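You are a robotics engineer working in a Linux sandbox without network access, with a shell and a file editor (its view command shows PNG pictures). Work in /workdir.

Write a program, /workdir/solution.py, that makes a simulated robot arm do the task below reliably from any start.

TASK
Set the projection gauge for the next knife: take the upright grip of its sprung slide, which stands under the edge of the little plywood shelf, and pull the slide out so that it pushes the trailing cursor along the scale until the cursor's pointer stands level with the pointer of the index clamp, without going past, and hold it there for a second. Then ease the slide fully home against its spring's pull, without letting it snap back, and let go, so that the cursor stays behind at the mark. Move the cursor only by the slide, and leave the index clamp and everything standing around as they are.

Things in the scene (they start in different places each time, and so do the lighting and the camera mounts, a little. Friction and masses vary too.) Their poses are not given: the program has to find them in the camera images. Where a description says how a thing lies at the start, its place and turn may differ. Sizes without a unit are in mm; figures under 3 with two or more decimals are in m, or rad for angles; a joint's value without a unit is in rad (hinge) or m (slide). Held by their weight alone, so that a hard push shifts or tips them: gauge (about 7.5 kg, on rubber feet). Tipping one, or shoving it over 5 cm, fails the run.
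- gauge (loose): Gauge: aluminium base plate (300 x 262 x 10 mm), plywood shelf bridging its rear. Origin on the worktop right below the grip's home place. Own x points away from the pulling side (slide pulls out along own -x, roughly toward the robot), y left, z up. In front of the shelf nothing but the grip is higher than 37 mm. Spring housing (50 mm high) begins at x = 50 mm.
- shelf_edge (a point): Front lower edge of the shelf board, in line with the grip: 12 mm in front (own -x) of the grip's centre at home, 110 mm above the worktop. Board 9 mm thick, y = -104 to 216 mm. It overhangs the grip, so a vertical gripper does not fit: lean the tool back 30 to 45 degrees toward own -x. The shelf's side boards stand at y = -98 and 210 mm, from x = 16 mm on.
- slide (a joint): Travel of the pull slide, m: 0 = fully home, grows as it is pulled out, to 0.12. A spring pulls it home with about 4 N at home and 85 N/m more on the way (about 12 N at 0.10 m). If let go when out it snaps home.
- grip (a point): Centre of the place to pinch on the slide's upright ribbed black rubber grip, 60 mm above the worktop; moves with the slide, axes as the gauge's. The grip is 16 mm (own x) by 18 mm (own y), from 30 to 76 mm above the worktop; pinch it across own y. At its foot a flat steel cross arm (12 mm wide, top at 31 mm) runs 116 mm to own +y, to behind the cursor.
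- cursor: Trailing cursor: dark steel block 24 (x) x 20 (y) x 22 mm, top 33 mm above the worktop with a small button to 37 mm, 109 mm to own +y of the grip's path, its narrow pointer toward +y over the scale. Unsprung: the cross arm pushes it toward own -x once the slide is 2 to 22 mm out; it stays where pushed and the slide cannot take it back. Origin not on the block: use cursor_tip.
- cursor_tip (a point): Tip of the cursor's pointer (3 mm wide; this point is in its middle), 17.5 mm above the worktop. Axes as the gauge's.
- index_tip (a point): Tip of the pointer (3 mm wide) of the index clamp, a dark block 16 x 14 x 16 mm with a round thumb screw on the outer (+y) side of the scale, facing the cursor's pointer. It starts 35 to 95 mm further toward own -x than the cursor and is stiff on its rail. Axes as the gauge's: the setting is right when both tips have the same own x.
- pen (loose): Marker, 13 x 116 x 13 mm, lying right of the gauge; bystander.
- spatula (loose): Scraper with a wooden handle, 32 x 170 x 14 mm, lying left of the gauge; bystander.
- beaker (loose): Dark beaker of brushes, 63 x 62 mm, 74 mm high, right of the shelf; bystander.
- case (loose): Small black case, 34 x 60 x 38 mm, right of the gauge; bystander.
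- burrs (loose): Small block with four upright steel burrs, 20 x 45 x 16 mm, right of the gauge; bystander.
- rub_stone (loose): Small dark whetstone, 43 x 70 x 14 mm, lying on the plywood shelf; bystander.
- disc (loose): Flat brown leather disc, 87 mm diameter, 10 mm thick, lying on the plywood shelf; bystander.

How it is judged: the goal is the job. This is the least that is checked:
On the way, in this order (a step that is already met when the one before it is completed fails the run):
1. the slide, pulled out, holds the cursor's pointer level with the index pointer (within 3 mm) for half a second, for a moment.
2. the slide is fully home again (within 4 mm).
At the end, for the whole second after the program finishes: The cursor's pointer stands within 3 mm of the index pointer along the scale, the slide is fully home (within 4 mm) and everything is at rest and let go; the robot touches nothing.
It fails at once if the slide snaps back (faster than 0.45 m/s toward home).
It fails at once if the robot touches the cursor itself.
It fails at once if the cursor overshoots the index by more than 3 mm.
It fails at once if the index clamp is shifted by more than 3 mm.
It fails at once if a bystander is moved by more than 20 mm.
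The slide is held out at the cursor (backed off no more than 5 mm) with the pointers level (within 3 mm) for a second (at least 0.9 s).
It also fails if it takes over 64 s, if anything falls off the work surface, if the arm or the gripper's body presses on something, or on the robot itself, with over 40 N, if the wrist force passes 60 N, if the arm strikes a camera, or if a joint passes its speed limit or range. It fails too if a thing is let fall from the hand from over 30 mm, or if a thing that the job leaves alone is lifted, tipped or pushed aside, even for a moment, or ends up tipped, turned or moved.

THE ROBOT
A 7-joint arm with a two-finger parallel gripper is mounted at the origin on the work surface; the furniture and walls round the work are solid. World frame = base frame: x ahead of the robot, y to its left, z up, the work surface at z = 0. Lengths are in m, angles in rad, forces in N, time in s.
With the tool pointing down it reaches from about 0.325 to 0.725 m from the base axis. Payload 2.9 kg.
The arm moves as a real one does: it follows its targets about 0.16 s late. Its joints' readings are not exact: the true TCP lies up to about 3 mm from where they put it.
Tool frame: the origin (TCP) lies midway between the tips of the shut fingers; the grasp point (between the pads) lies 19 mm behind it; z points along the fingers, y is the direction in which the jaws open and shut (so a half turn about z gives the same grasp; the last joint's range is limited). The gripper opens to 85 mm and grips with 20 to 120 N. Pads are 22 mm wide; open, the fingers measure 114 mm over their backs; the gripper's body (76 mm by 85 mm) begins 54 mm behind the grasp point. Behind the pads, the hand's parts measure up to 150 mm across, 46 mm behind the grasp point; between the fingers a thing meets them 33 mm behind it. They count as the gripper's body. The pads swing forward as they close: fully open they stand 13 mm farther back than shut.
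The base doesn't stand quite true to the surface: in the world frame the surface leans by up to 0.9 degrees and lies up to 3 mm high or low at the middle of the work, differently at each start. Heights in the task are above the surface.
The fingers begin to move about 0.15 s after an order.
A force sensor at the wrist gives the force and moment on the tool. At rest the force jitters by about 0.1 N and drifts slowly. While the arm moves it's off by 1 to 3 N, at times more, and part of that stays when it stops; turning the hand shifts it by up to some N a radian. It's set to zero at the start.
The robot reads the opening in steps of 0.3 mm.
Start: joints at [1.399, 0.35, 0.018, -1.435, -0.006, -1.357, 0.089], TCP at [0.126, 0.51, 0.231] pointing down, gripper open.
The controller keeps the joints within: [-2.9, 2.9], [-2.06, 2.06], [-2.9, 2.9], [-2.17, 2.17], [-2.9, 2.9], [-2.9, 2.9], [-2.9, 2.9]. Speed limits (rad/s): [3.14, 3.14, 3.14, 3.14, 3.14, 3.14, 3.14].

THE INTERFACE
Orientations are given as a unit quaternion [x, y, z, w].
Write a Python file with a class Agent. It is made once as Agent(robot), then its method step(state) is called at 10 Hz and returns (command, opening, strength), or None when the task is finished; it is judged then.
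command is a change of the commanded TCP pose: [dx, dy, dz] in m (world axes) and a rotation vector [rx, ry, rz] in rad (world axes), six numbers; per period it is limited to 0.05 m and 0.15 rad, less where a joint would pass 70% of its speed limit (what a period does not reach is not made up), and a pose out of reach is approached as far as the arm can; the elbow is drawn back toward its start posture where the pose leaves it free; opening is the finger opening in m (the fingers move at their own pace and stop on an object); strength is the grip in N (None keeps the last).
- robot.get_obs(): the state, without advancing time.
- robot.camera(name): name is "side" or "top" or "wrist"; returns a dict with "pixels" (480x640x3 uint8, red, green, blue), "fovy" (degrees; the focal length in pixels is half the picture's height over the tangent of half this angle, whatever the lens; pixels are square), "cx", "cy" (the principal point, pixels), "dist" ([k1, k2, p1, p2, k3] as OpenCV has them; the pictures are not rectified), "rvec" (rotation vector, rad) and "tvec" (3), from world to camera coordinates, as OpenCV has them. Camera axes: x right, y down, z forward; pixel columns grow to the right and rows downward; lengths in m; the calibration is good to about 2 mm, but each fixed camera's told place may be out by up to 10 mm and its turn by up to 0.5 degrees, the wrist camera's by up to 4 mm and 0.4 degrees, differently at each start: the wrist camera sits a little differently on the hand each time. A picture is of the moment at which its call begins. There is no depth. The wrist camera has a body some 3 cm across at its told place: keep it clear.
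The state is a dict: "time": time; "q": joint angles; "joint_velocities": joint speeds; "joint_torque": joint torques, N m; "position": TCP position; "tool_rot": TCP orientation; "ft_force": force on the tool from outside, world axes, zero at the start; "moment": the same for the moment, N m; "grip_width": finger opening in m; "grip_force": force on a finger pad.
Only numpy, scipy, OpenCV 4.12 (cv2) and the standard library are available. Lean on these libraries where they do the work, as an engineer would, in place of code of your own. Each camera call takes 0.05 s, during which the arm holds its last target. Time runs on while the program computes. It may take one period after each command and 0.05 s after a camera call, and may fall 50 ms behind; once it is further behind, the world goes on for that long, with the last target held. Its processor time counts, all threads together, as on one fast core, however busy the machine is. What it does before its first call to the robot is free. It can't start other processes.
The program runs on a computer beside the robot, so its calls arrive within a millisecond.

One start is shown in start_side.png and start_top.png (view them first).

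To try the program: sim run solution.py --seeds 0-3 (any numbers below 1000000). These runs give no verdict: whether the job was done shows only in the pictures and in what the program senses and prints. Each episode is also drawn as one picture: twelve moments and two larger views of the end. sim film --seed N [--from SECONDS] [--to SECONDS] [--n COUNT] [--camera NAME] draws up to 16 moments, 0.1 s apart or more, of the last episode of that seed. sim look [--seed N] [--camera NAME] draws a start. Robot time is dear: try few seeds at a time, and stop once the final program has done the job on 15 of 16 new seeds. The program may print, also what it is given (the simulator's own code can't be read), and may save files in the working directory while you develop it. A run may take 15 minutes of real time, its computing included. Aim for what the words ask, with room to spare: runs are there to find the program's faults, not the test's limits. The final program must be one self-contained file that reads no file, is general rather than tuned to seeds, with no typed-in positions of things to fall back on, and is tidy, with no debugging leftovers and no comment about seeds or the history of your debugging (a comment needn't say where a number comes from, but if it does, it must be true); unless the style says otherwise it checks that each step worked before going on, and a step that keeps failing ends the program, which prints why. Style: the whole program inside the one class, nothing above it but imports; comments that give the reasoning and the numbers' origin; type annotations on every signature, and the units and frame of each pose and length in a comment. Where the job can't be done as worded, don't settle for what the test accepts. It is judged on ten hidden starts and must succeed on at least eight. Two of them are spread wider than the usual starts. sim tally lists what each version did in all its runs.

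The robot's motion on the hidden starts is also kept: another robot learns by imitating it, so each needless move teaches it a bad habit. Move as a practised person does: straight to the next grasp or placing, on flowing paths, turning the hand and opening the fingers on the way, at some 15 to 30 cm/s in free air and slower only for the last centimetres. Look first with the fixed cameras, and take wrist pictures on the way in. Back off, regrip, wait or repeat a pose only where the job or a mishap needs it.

View /workdir/start_side.png

View /workdir/start_top.png

```bash
cd /workdir; ls -la; sim --help; sim run --help; sim look --help; sim film --help; python3 -c "import cv2,scipy,sys;print(cv2.__version__,scipy.__version__,sys.version)"; nproc
```

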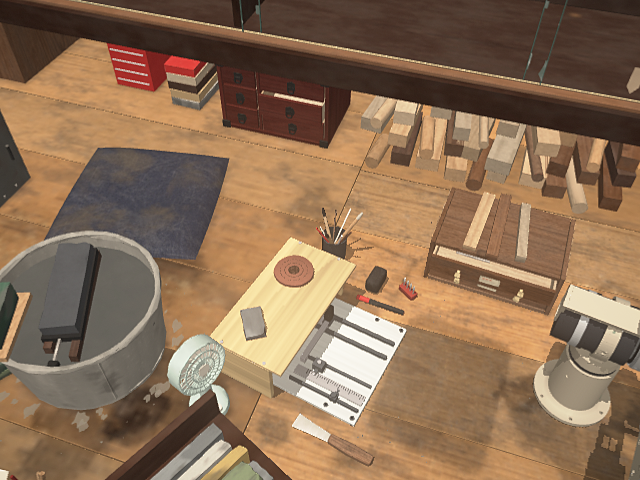

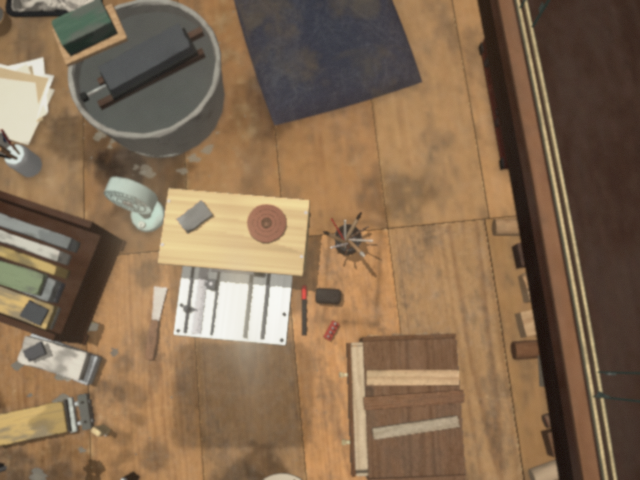

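```text
total 852
drwxr-xr-x  3 agent agent   4096 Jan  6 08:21 .
drwxr-xr-x 23 root  root    4096 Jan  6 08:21 ..
drwxr-xr-x  2 agent agent   4096 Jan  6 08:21 pics
-rw-r--r--  1 agent agent 468806 Jan  1  1970 start_side.png
-rw-r--r--  1 agent agent 387364 Jan  1  1970 start_top.png
usage: sim [-h] {run,look,film,tally} ...

positional arguments:
  {run,look,film,tally}

options:
  -h, --help            show this help message and exit
usage: sim run [-h] [--seeds SEEDS] [--film] program

positional arguments:
  program

options:
  -h, --help     show this help message and exit
  --seeds SEEDS
  --film
usage: sim look [-h] [--seed SEED] [--camera CAMERA]

options:
  -h, --help       show this help message and exit
  --seed SEED
  --camera CAMERA
usage: sim film [-h] [--seed SEED] [--from START] [--to STOP] [--n N]
                [--camera CAMERA]

options:
  -h, --help       show this help message and exit
  --seed SEED
  --from START
  --to STOP
  --n N
  --camera CAMERA
4.12.0 1.16.1 3.13.15 (main, Aug  5 2026, 12:25:43) [GCC 15.3.0]
4
```

```bash
cd /workdir; mkdir -p d; cat > probe.py <<'E'
import numpy as np, cv2, pickle, os, time
class Agent:
    def __init__(s, robot):
        s.r=robot
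    def step(s, st):
        d={c:s.r.camera(c) for c in ("side","top","wrist")}
        d['st']=st
        n=len([f for f in os.listdir('d') if f.startswith('p')])
        k=int(abs(d['top']['tvec'][0])*1e7)
        pickle.dump(d,open(f'd/p{k}.pkl','wb'))
        print(k)
        for c in ("side","top","wrist"):
            x=d[c];R=cv2.Rodrigues(np.array(x['rvec']))[0]
            print(c,x['fovy'],x['cx'],x['cy'],x['dist'],-R.T@x['tvec'],R[2],R[0])
        print(st)
        return None
E
sim run probe.py --seeds 0-1; ls d pics; sim look --seed 1 --camera wrist
```

```text
seed 0: ran (1.45 s)
  peaks (forces smoothed over 0.04 s; joint_speed as a share of its limit): {'wrist_N': 0.01, 'joint_speed': 0.0}
  printed:
    1167564
    side 43.394401808281245 320.505246326011 242.15147540937517 [0.00359879 0.         0.         0.         0.        ] [0.31267079 0.75947264 1.11287311] [ 0.18710314 -0.65347364 -0.73346071] [-0.96382844 -0.26638679 -0.00853295]
    top 44.16914993765192 325.456756400744 239.4720277025507 [-0.07110329  0.          0.          0.          0.        ] [ 0.31447534 -0.12938432  1.38438652] [ 0.21457387  0.00585545 -0.97669021] [-0.00698628 -0.99994725 -0.00752973]
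    wrist 50.76632035826694 323.65838034405056 231.12778052598824 [-0.10172327  0.          0.          0.          0.        ] [0.14201669 0.58557107 0.37332774] [-0.07332851 -0.29076284 -0.95398108] [ 0.9707037  -0.2402757  -0.00138054]
    {'time': 0.0, 'q': array([ 1.39602519,  0.3497886 ,  0.02226672, -1.43474634, -0.00615228,
           -1.35570699,  0.09070081]), 'joint_velocities': array([-0.00068353, -0.00124328, -0.00071315,  0.00080639,  0.00010039,
            0.00108889,  0.00022437]), 'joint_torque': array([-3.23776859e-02, -3.53467967e+01, -1.52576236e+00,  1.72134144e+01,
           -2.09190965e+00, -9.10245370e-02,  1.49948610e-02]), 'position': array([0.12572182, 0.5104588 , 0.23101903]), 'tool_rot': array([ 7.87664967e-01,  6.16102856e-01, -3.06565819e-05, -1.08135918e-03]), 'ft_force': array([0., 0., 0.]), 'moment': array([-0.00348258, -0.00225266, -0.00523835]), 'grip_force': 0.0, 'grip_width': 0.085536}
seed 1: ran (1.45 s)
  peaks (forces smoothed over 0.04 s; joint_speed as a share of its limit): {'wrist_N': 0.44, 'joint_speed': 0.0}
  printed:
    1218987
    side 43.394401808281245 320.505246326011 242.15147540937517 [0.00359879 0.         0.         0.         0.        ] [0.34408613 0.77423527 1.12848161] [ 0.16038717 -0.65784075 -0.73588144] [-0.96911546 -0.24644009  0.00908386]
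    top 44.16914993765192 325.456756400744 239.4720277025507 [-0.07110329  0.          0.          0.          0.        ] [ 0.3260275  -0.12587789  1.37705501] [ 0.17902887 -0.00492273 -0.98383151] [-0.01880954 -0.99982184  0.00157995]
    wrist 50.76632035826694 323.65838034405056 231.12778052598824 [-0.10172327  0.          0.          0.          0.        ] [0.13674306 0.58475934 0.36996056] [-0.07732055 -0.29803671 -0.95141771] [ 0.97215581 -0.23426798 -0.00562021]
    {'time': 0.0, 'q': array([ 1.40319601e+00,  3.49830249e-01,  2.24155219e-02, -1.44125380e+00,
           -1.11772801e-03, -1.35702246e+00,  9.06018456e-02]), 'joint_velocities': array([-0.00627807, -0.0013294 , -0.00182592,  0.00067604, -0.00015482,
            0.00015476,  0.00068442]), 'joint_torque': array([-3.34740852e-01, -3.48627732e+01, -1.26529033e+00,  1.22689623e+01,
           -1.12393894e+00,  6.35631938e-03,  1.47267388e-02]), 'position': array([0.12000261, 0.50858989, 0.22829673]), 'tool_rot': array([ 7.85690425e-01,  6.18602744e-01, -4.60078092e-03, -1.84849038e-04]), 'ft_force': array([0., 0., 0.]), 'moment': array([ 0.00516926, -0.01182702,  0.00349914]), 'grip_force': 0.0, 'grip_width': 0.085536}
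2 run
d:
p1167564.pkl
p1218987.pkl

pics:
picture: /workdir/pics/look_1.png
```

```bash
cd /workdir; for s in 2 3 4 5 6 7; do sim look --seed $s --camera top; cp pics/look_$s.png d/top$s.png;  done; sim look --seed 1; python3 -c "
import cv2,pickle,numpy as np,glob
o=[]
for f in sorted(glob.glob('d/p*.pkl')):
    d=pickle.load(open(f,'rb'))
    a=d['top']['pixels'][150:390,120:440,::-1];b=d['side']['pixels'][220:460,160:480,::-1]
    o.append(np.hstack([cv2.resize(x,None,fx=3,fy=3,interpolation=cv2.INTER_CUBIC) for x in (a,b)]))
cv2.imwrite('d/a.png',np.vstack(o))
im=[cv2.imread(f'd/top{s}.png') for s in range(2,8)];print(im[0].shape)
cv2.imwrite('d/b.png',np.vstack([np.hstack(im[:3]),np.hstack(im[3:])]))
"
```

View /workdir/d/a.png

View /workdir/d/b.png

```text
picture: /workdir/pics/look_2.png
picture: /workdir/pics/look_3.png
picture: /workdir/pics/look_4.png
picture: /workdir/pics/look_5.png
picture: /workdir/pics/look_6.png
picture: /workdir/pics/look_7.png
picture: /workdir/pics/look_8.png
(480, 640, 3)
```

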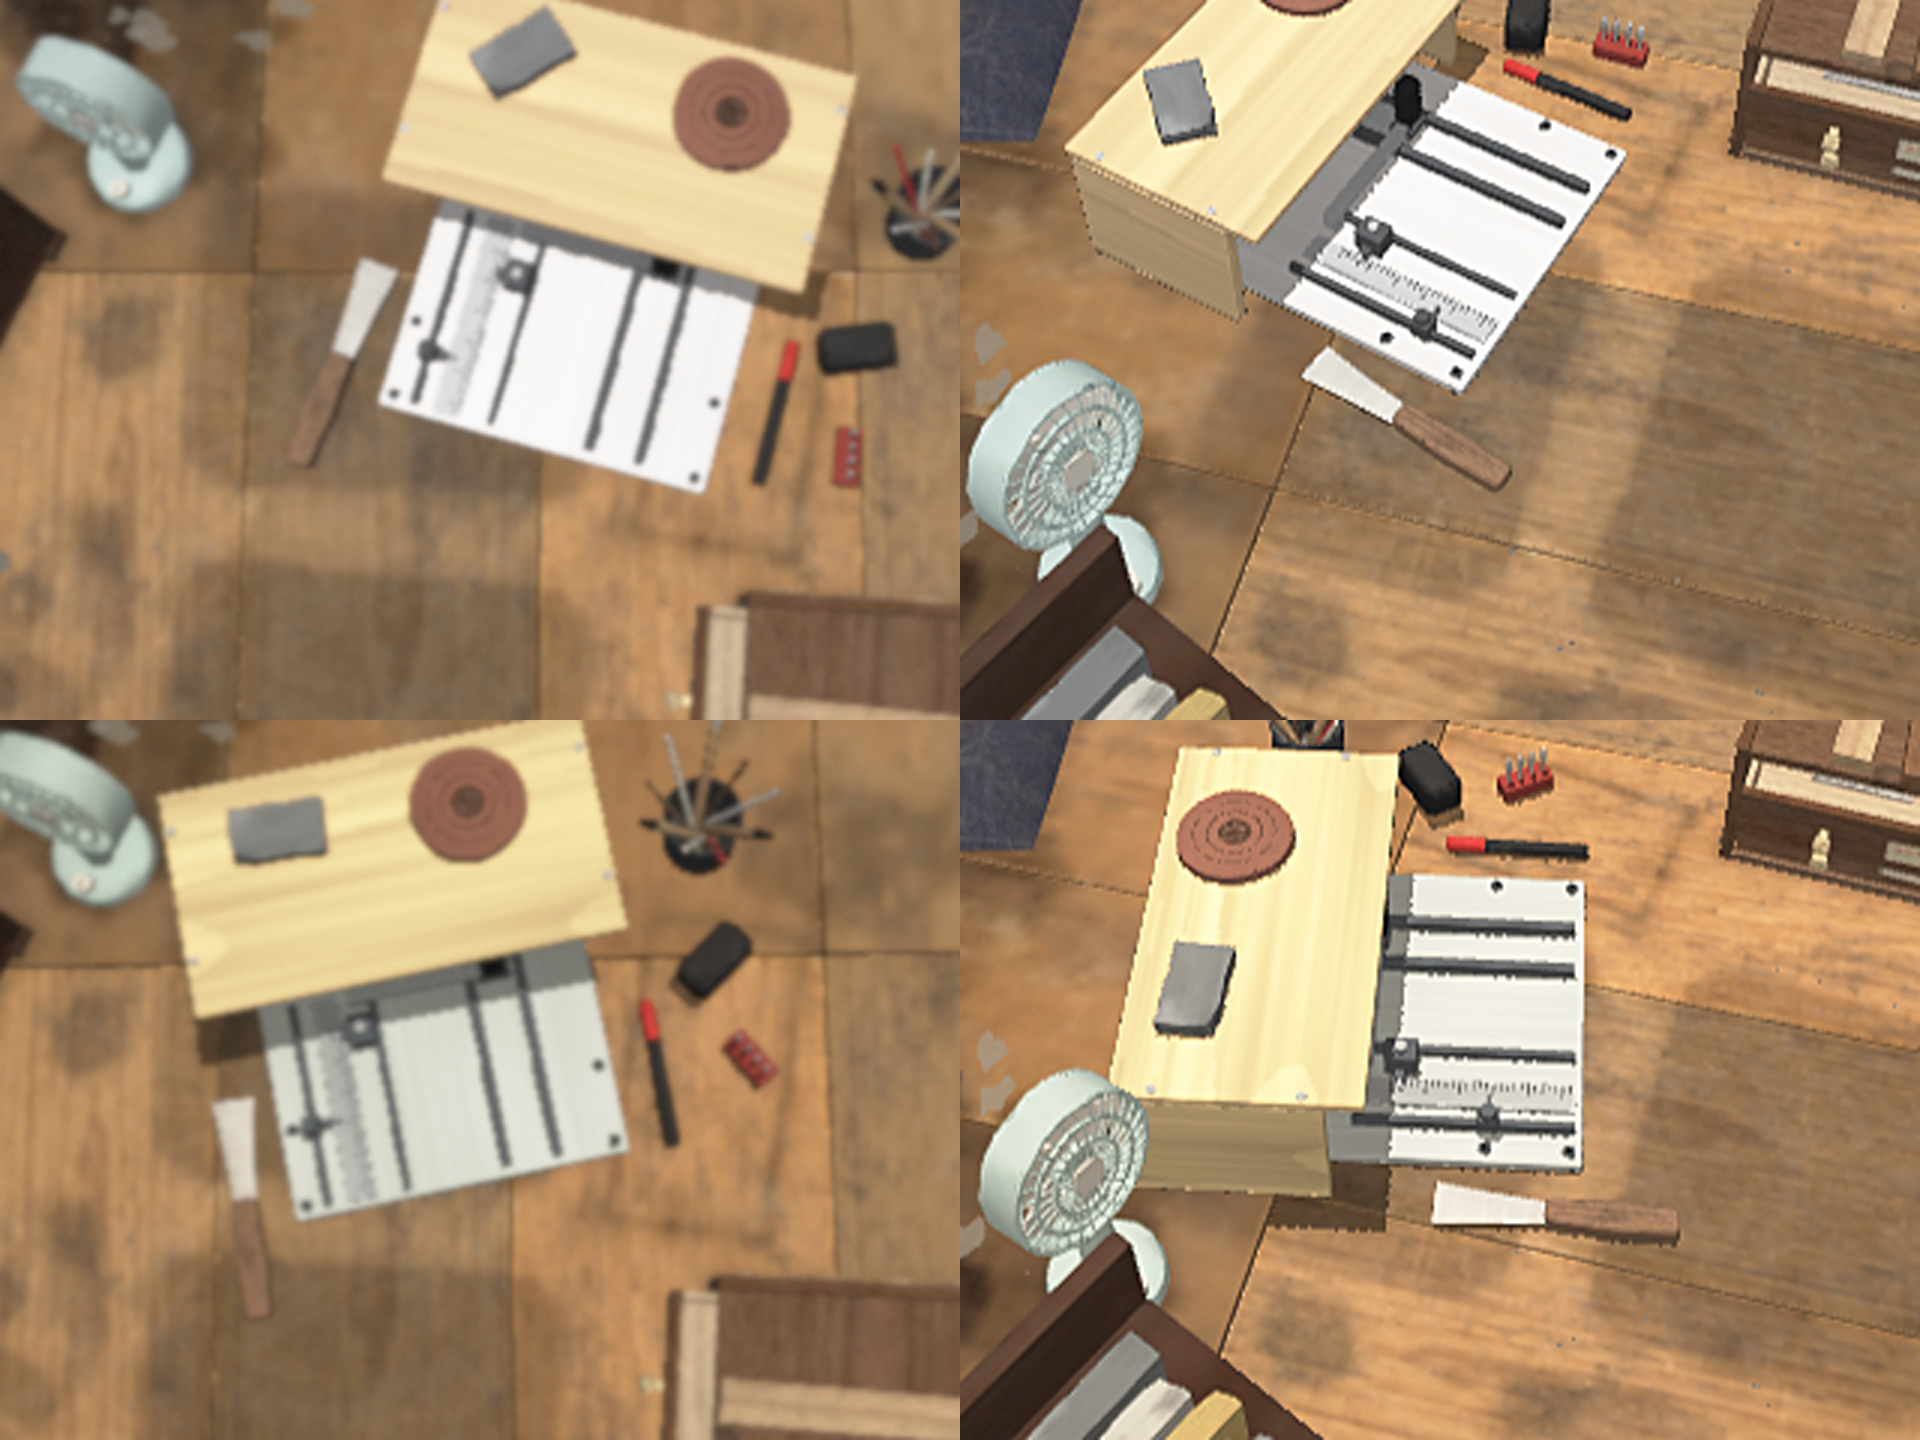

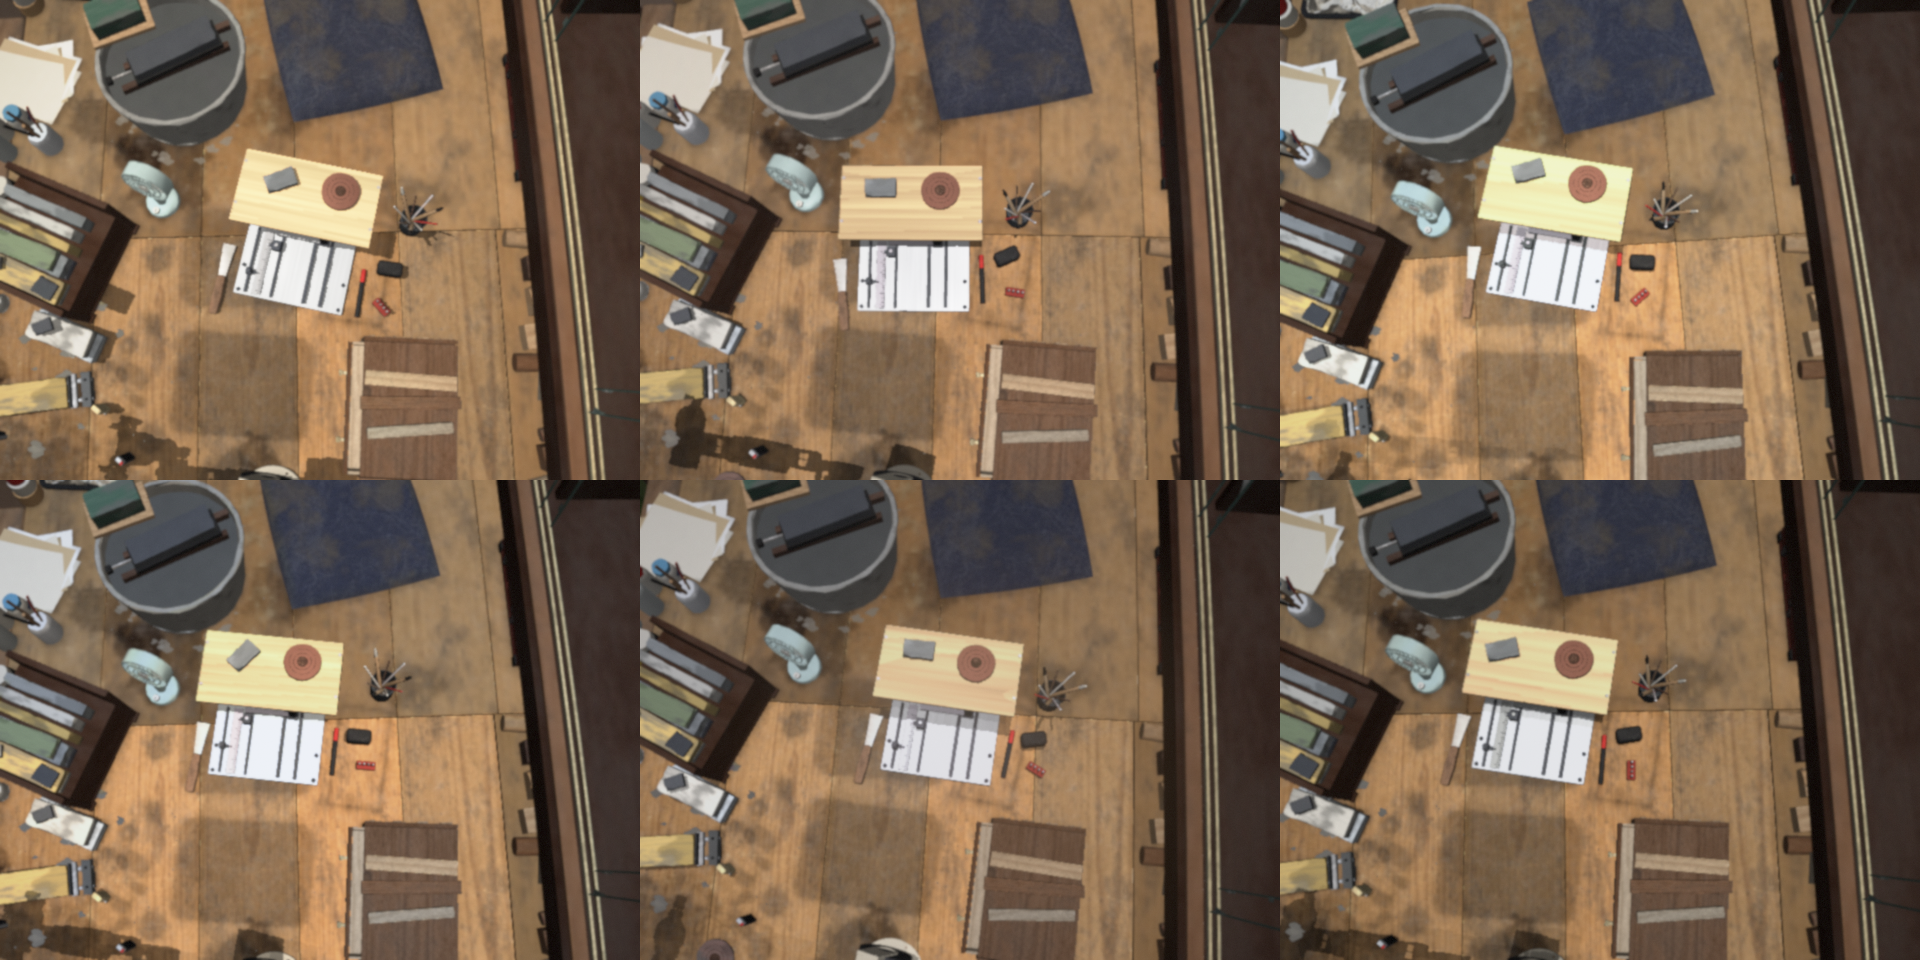

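```bash
cd /workdir; cat > u.py <<'E'
import numpy as np, cv2, pickle, glob
from scipy.spatial.transform import Rotation as Rot
def K(c):
    f=240/np.tan(np.radians(c['fovy'])/2); return np.array([[f,0,c['cx']],[0,f,c['cy']],[0,0,1]])
def proj(c,P):
    P=np.asarray(P,float); R=cv2.Rodrigues(np.array(c['rvec'],float))[0]
    X=P@R.T+np.array(c['tvec']); x=X[...,:2]/X[...,2:]
    x=x*(1+c['dist'][0]*(x**2).sum(-1,keepdims=True)); k=K(c)
    return x*k[0,0]+k[:2,2]
def back(c,uv,z):
    R=cv2.Rodrigues(np.array(c['rvec'],float))[0]; o=-R.T@c['tvec']
    x=cv2.undistortPoints(np.array(uv,float).reshape(-1,1,2),K(c),np.array(c['dist'])).reshape(-1,2)
    d=np.c_[x,np.ones(len(x))]@R
    return o+d*((z-o[2])/d[:,2:])
E
python3 -c "
from u import *
for f,pl,sh in (('d/p1167564.pkl',[(379,404),(704,492)],[(384,178),(804,291)]),('d/p1218987.pkl',[(298,500),(628,432)],[(197,298),(627,207)])):
    d=pickle.load(open(f,'rb'));c=d['top']
    t=lambda p:(np.array(p)+.5)/3-.5+[120,150]
    a=back(c,t(pl),.01);b=back(c,t(sh),.119)
    ey=(b[0]-b[1]);print(np.linalg.norm(ey),np.linalg.norm(a[0]-a[1]));ey/=np.linalg.norm(ey);ex=np.array([ey[1],-ey[0],0])
    o=b.mean(0)-.056*ey+.012*ex
    print(o,np.arctan2(ex[1],ex[0]),(a-o)@ex,(a-o)@ey)
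"
```

```text
0.32039141617894734 0.2624967548743185
[ 0.61538036 -0.16069271  0.119     ] -0.27838031130345164 [-0.16337252 -0.16161962] [ 0.18911681 -0.0733741 ]
0.31729469899544027 0.2586678367195573
[ 0.59280764 -0.03698762  0.119     ] 0.19413331266724512 [-0.16020999 -0.16235337] [ 0.18711001 -0.07154895]
```

```bash
cd /workdir; cat > probe2.py <<'E'
import numpy as np, cv2, pickle, os
from scipy.spatial.transform import Rotation as Rot, Slerp
def proj(c,P):
    R=cv2.Rodrigues(np.array(c['rvec'],float))[0]
    X=P@R.T+np.array(c['tvec']); x=X[...,:2]/X[...,2:]
    x=x*(1+c['dist'][0]*(x**2).sum(-1,keepdims=True)); f=240/np.tan(np.radians(c['fovy'])/2)
    return x*f+[c['cx'],c['cy']]
def coarse(c):
    r=.003
    xs=np.arange(.2,.9,r);ys=np.arange(-.45,.45,r)
    X,Y=np.meshgrid(xs,ys,indexing='ij')
    uv=proj(c,np.dstack([X,Y,0*X+.01])).astype('f4')
    im=cv2.remap(c['pixels'].min(2),uv,None,cv2.INTER_LINEAR).astype('f4')
    n=60;g=np.arange(-n,n+1)*r;U,V=np.meshgrid(g,g,indexing='ij');best=(-1,)
    for a in np.radians(np.arange(-36,37,2)):
        x=np.cos(a)*U+np.sin(a)*V-.1;y=-np.sin(a)*U+np.cos(a)*V+.058
        t=((x>-.162)&(y>-.073)&(y<.189)).astype('f4')
        for yy in(-.019,.019,.102,.166): t[(abs(y-yy)<.004)&(x>-.15)]=0
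        m=(x>-.19)&(x<-.04)&(y>-.09)&(y<.205)
        t=(t-t[m].mean())*m
        s=cv2.matchTemplate(im,t.astype('f4'),cv2.TM_CCORR)/np.abs(t).sum();i,j=np.unravel_index(s.argmax(),s.shape)
        if s.max()>best[0]:best=(s.max(),a,xs[i+n],ys[j+n])
    s,a,x,y=best;R=Rot.from_euler('z',a).as_matrix()
    return np.array([x,y,0])+R@[.1,-.058,0],a,s
class Agent:
    def __init__(s, robot):
        s.r=robot;s.log=[];s.g=None
    def step(s, st):
        s.st=st
        if s.g is None:s.g=s.run()
        return next(s.g,None)
    def pose(s,p,lean,yaw=0):
        R=Rot.from_euler('z',s.a+yaw)*Rot.from_euler('y',-np.radians(lean))*Rot.from_euler('x',np.pi)
        return s.o+Rot.from_euler('z',s.a).apply(p),R
    def go(s,p,R,T,w=.085):
        p0,R0=s.p,s.R;n=int(T*10)
        for i in range(1,n+1):
            u=i/n;u=u*u*(3-2*u);pp=p0+(p-p0)*u;RR=Rot.from_rotvec((R*R0.inv()).as_rotvec()*u)*R0
            c=np.r_[pp-s.p,(RR*s.R.inv()).as_rotvec()];s.p,s.R=pp,RR
            s.log.append(dict(st=s.st,cmd=pp));yield c,w,40
        for i in range(5):
            s.log.append(dict(st=s.st,cmd=pp));yield np.zeros(6),w,40
        s.log.append(dict(st=s.st,cmd=pp,**{c:s.r.camera(c) for c in('wrist','side','top')}))
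    def run(s):
        top=s.r.camera('top');s.o,s.a,sc=coarse(top);print(s.o,s.a,sc)
        s.log.append(dict(st=s.st,cmd=s.st['position'],top=top,side=s.r.camera('side'),wrist=s.r.camera('wrist')))
        s.p=s.st['position'];s.R=Rot.from_quat(s.st['tool_rot'])
        yield from s.go(*s.pose([-.12,.16,.2],20),3)
        yield from s.go(*s.pose([-.10,.13,.10],20),1.5)
        yield from s.go(*s.pose([-.10,.07,.12],30),1.5)
        yield from s.go(*s.pose([-.13,.07,.12],45),1.5,.05)
        yield from s.go(*s.pose([-.12,-.0,.10],45),1.5,.05)
        yield from s.go(*s.pose([-.06,.0,.075],45),1.5,.05)
        yield from s.go(*s.pose([-.12,.0,.06],45),1.5,.018)
        yield from s.go(*s.pose([-.2,.0,.07],45),1.5,.018)
        pickle.dump(dict(log=s.log,o=s.o,a=s.a),open(f'd/e{int(abs(top["tvec"][0])*1e7)}.pkl','wb'))
E
sim run probe2.py --seeds 0; python3 -c "
from u import *
d=pickle.load(open('d/e1167564.pkl','rb'));L=[l for l in d['log'] if 'wrist' in l]
im=[l['wrist']['pixels'][...,::-1] for l in L]
cv2.imwrite('d/a.png',np.vstack([np.hstack(im[i:i+3]) for i in (0,3,6)]))
for l in L:print(l['st']['q'].round(2),l['st']['position']-l['cmd'],l['st']['ft_force'].round(1))
"
```

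View /workdir/d/a.png

```text
seed 0: ran (20.15 s)
  peaks (forces smoothed over 0.04 s; joint_speed as a share of its limit): {'wrist_N': 1.31, 'joint_speed': 0.65}
  printed:
    [ 0.6131392  -0.15831691  0.        ] -0.2792526803190927 62.00906
seed 0 drawn, picture: /workdir/pics/film_3_0.png
1 run
[ 1.4   0.35  0.02 -1.43 -0.01 -1.36  0.09] [0. 0. 0.] [0. 0. 0.]
[ 0.57  0.3  -0.41 -1.71 -0.05 -0.85  0.5 ] [ 0.00128343  0.00112975 -0.00101172] [ 0.1 -0.4 -0.5]
[ 0.37  0.41 -0.28 -1.84 -0.05 -0.59  0.45] [ 0.00027443 -0.00058441 -0.0006235 ] [ 0.4 -0.4  0.1]
[ 0.39  0.31 -0.39 -2.02 -0.15 -0.34  0.46] [ 0.0005245  -0.00084274  0.00024258] [ 0.6 -0.1  0.1]
[ 0.89  0.43 -0.85 -2.17  0.58  0.05 -0.1 ] [ 0.00068974 -0.00039902  0.00108757] [ 0.2 -0.6  0.6]
[ 0.09  0.23 -0.33 -2.17  1.45 -0.01 -1.36] [0.00011409 0.00120599 0.00398632] [ 0.2 -0.1  0.3]
[-0.13  0.34 -0.04 -2.09  1.01  0.09 -0.92] [0.00157437 0.00251021 0.00568129] [ 0.2 -0.4  0.3]
[ 0.06  0.3  -0.2  -2.17  1.    0.1  -0.84] [0.01625968 0.00503868 0.0183721 ] [ 0.1 -0.2  0.4]
[ 0.94  0.81 -1.38 -2.17  1.77 -0.6  -1.28] [0.03111224 0.00459702 0.02826386] [ 0.3 -0.6  0.3]
```

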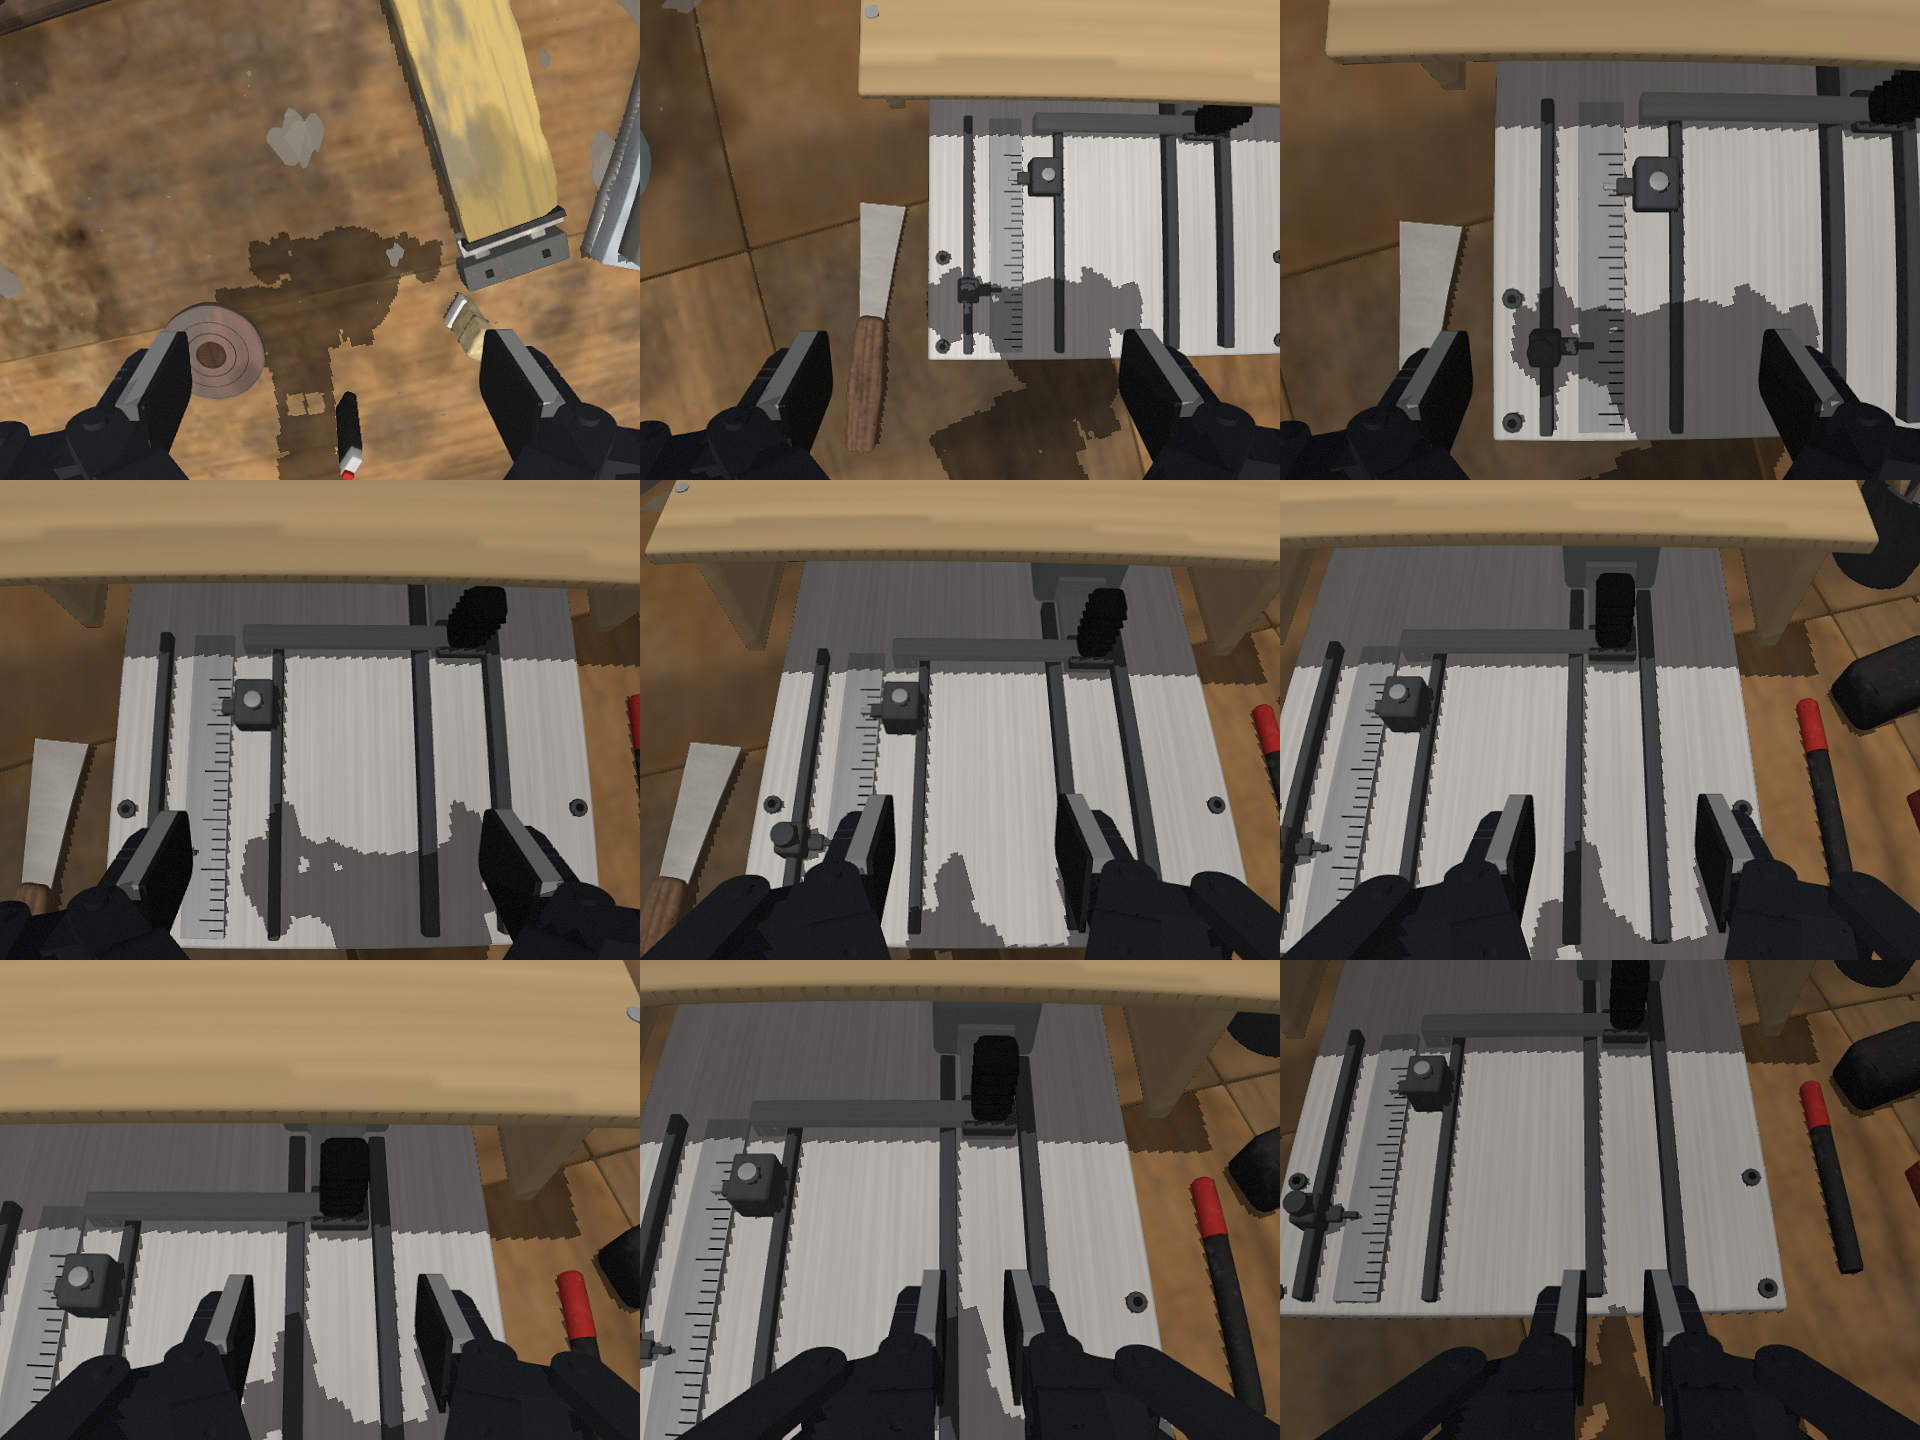

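```bash
cd /workdir; cat > kin.py <<'E'
from u import *
from scipy.optimize import least_squares
def fk(q,p):
    T=np.eye(4)
    ax=['z','y','z','-y','z','y','z'];off=[0,p[0],0,p[1],0,p[2],0]
    for a,o,v in zip(ax,off,q):
        M=np.eye(4);M[2,3]=o;M[:3,:3]=Rot.from_euler(a[-1],-v if a[0]=='-' else v).as_matrix();T=T@M
    M=np.eye(4);M[2,3]=p[3];return T@M
if __name__=='__main__':
  d=pickle.load(open('d/e1167564.pkl','rb'));L=d['log'][::3]
  for sg in (1,-1):
    S=np.array([1,1,1,1,1,sg,1])
    r=least_squares(lambda p:np.concatenate([fk(l['st']['q']*S,p)[:3,3]-l['st']['position'] for l in L]),[.34,.4,.4,.3])
    print(sg,r.x,np.abs(r.fun).max(),(Rot.from_matrix(fk(L[9]['st']['q']*S,r.x)[:3,:3]).inv()*Rot.from_quat(L[9]['st']['tool_rot'])).as_rotvec())
  for l in d['log']:
    if 'wrist' in l:
      c=l['wrist'];R=cv2.Rodrigues(np.array(c['rvec']))[0];o=-R.T@c['tvec'];Rt=Rot.from_quat(l['st']['tool_rot'])
      print(Rt.inv().apply(o-l['st']['position']).round(4),(Rt.inv()*Rot.from_matrix(R.T)).as_rotvec().round(4),l['st']['grip_width'])
  for l in d['log'][:40]:print(l['st']['time'],l['st']['position'].round(4),l['cmd'].round(4),l['st']['q'].round(2))
E
python3 kin.py
```

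View /workdir/pics/film_3_0.png

```text
1 [ 0.14257505  0.37181557  0.63453853 -0.09565642] 0.18868004615055944 [ 2.179373   -1.04984617  2.00441013]
-1 [0.32192322 0.3037375  0.40362001 0.27840796] 0.0732438614467479 [-8.71960147e-17  0.00000000e+00  3.14156751e+00]
[ 0.077  -0.0025 -0.1422] [-0.2404 -0.2397  1.5569] 0.085536
[ 0.077  -0.0025 -0.1421] [-0.2405 -0.2398  1.5569] 0.084942
[ 0.077  -0.0025 -0.1421] [-0.2405 -0.2399  1.557 ] 0.084942
[ 0.077  -0.0026 -0.1422] [-0.2404 -0.2399  1.5569] 0.084942
[ 0.077  -0.0025 -0.1421] [-0.2405 -0.2399  1.5569] 0.049896
[ 0.077  -0.0025 -0.1422] [-0.2405 -0.2398  1.5569] 0.049896
[ 0.077  -0.0025 -0.1421] [-0.2405 -0.2399  1.5569] 0.049896
[ 0.077  -0.0025 -0.1421] [-0.2405 -0.2399  1.557 ] 0.018117
[ 0.077  -0.0025 -0.1421] [-0.2404 -0.2398  1.5569] 0.018117
0.0 [0.1257 0.5105 0.231 ] [0.1257 0.5105 0.231 ] [ 1.4   0.35  0.02 -1.43 -0.01 -1.36  0.09]
0.0 [0.1257 0.5105 0.231 ] [0.1271 0.5089 0.2309] [ 1.4   0.35  0.02 -1.43 -0.01 -1.36  0.09]
0.25 [0.1257 0.5105 0.2312] [0.131  0.5043 0.2306] [ 1.4   0.35  0.02 -1.43 -0.01 -1.36  0.09]
0.35 [0.1263 0.5102 0.2325] [0.1374 0.497  0.2302] [ 1.4   0.35  0.02 -1.43 -0.01 -1.36  0.09]
0.45 [0.128  0.5077 0.2331] [0.1459 0.487  0.2295] [ 1.4   0.34  0.01 -1.44 -0.01 -1.35  0.1 ]
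0.55 [0.1311 0.5016 0.232 ] [0.1565 0.4748 0.2287] [ 1.4   0.33  0.   -1.46 -0.01 -1.34  0.1 ]
0.65 [0.1406 0.4919 0.231 ] [0.169  0.4603 0.2278] [ 1.4   0.31 -0.01 -1.49 -0.01 -1.33  0.12]
0.75 [0.1513 0.4803 0.23  ] [0.1831 0.444  0.2267] [ 1.39  0.3  -0.03 -1.52 -0.01 -1.31  0.13]
0.85 [0.1633 0.4669 0.2292] [0.1987 0.4259 0.2256] [ 1.38  0.27 -0.05 -1.55 -0.01 -1.29  0.15]
0.95 [0.1768 0.4518 0.2284] [0.2156 0.4064 0.2243] [ 1.37  0.25 -0.07 -1.58 -0.02 -1.27  0.17]
1.05 [0.1917 0.4348 0.2274] [0.2336 0.3855 0.223 ] [ 1.36  0.23 -0.1  -1.62 -0.03 -1.25  0.19]
1.15 [0.2079 0.4161 0.2264] [0.2525 0.3636 0.2216] [ 1.35  0.2  -0.13 -1.66 -0.04 -1.23  0.22]
1.25 [0.225  0.3951 0.2251] [0.2722 0.3408 0.2201] [ 1.33  0.18 -0.15 -1.7  -0.05 -1.21  0.25]
1.35 [0.2435 0.374  0.2238] [0.2924 0.3174 0.2186] [ 1.31  0.15 -0.18 -1.73 -0.06 -1.19  0.27]
1.45 [0.2628 0.3519 0.2224] [0.313  0.2936 0.2171] [ 1.29  0.13 -0.21 -1.76 -0.07 -1.17  0.3 ]
1.55 [0.2827 0.329  0.2209] [0.3338 0.2695 0.2155] [ 1.26  0.12 -0.24 -1.79 -0.08 -1.14  0.32]
1.65 [0.303  0.3056 0.2194] [0.3546 0.2455 0.214 ] [ 1.23  0.1  -0.27 -1.81 -0.09 -1.12  0.35]
1.75 [0.3236 0.2819 0.2178] [0.3752 0.2216 0.2124] [ 1.2   0.09 -0.3  -1.83 -0.11 -1.09  0.37]
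1.85 [0.3442 0.2581 0.2162] [0.3954 0.1982 0.2109] [ 1.16  0.09 -0.33 -1.85 -0.11 -1.07  0.38]
1.95 [0.3646 0.2344 0.2154] [0.4151 0.1754 0.2095] [ 1.12  0.09 -0.36 -1.85 -0.12 -1.04  0.4 ]
2.05 [0.385  0.2109 0.2152] [0.434  0.1535 0.208 ] [ 1.07  0.09 -0.39 -1.86 -0.12 -1.01  0.41]
2.15 [0.404  0.1867 0.2128] [0.452  0.1327 0.2067] [ 1.03  0.11 -0.41 -1.86 -0.12 -0.99  0.42]
2.25 [0.4219 0.1624 0.2097] [0.4689 0.1131 0.2054] [ 0.98  0.12 -0.43 -1.85 -0.12 -0.97  0.43]
2.35 [0.4399 0.1413 0.2082] [0.4845 0.095  0.2043] [ 0.93  0.14 -0.45 -1.84 -0.11 -0.94  0.43]
2.45 [0.4569 0.1212 0.207 ] [0.4986 0.0787 0.2032] [ 0.88  0.17 -0.46 -1.83 -0.1  -0.92  0.43]
2.55 [0.4729 0.1025 0.2059] [0.5111 0.0643 0.2023] [ 0.83  0.19 -0.47 -1.81 -0.08 -0.91  0.44]
2.65 [0.4875 0.0854 0.2048] [0.5217 0.052  0.2015] [ 0.78  0.22 -0.47 -1.79 -0.07 -0.89  0.44]
2.75 [0.5006 0.07   0.2039] [0.5302 0.0421 0.2009] [ 0.74  0.24 -0.47 -1.77 -0.06 -0.88  0.45]
2.85 [0.5119 0.0557 0.2032] [0.5366 0.0347 0.2004] [ 0.7   0.26 -0.47 -1.75 -0.05 -0.87  0.46]
2.95 [0.5214 0.0426 0.2028] [0.5405 0.0301 0.2001] [ 0.66  0.27 -0.47 -1.74 -0.04 -0.86  0.46]
3.05 [0.5296 0.0317 0.2023] [0.5419 0.0286 0.2   ] [ 0.63  0.29 -0.47 -1.73 -0.04 -0.86  0.47]
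3.15 [0.5359 0.0272 0.2016] [0.5419 0.0286 0.2   ] [ 0.61  0.3  -0.46 -1.71 -0.03 -0.85  0.48]
3.25 [0.5393 0.0264 0.2008] [0.5419 0.0286 0.2   ] [ 0.59  0.3  -0.45 -1.71 -0.03 -0.85  0.48]
3.35 [0.5408 0.0274 0.2002] [0.5419 0.0286 0.2   ] [ 0.59  0.3  -0.44 -1.71 -0.03 -0.85  0.49]
3.45 [0.5416 0.0281 0.1997] [0.5419 0.0286 0.2   ] [ 0.58  0.3  -0.43 -1.71 -0.04 -0.85  0.49]
3.55 [0.5424 0.0288 0.1993] [0.5419 0.0286 0.2   ] [ 0.57  0.3  -0.42 -1.71 -0.05 -0.85  0.49]
3.65 [0.5432 0.0297 0.199 ] [0.5419 0.0286 0.2   ] [ 0.57  0.3  -0.41 -1.71 -0.05 -0.85  0.5 ]
3.65 [0.5432 0.0297 0.199 ] [0.542  0.0281 0.1987] [ 0.57  0.3  -0.41 -1.71 -0.05 -0.85  0.5 ]
3.9 [0.5438 0.0313 0.2007] [0.5424 0.0269 0.1951] [ 0.56  0.3  -0.4  -1.71 -0.06 -0.85  0.5 ]
4.0 [0.5434 0.0293 0.1995] [0.543  0.025  0.1896] [ 0.55  0.29 -0.39 -1.71 -0.06 -0.84  0.5 ]
```

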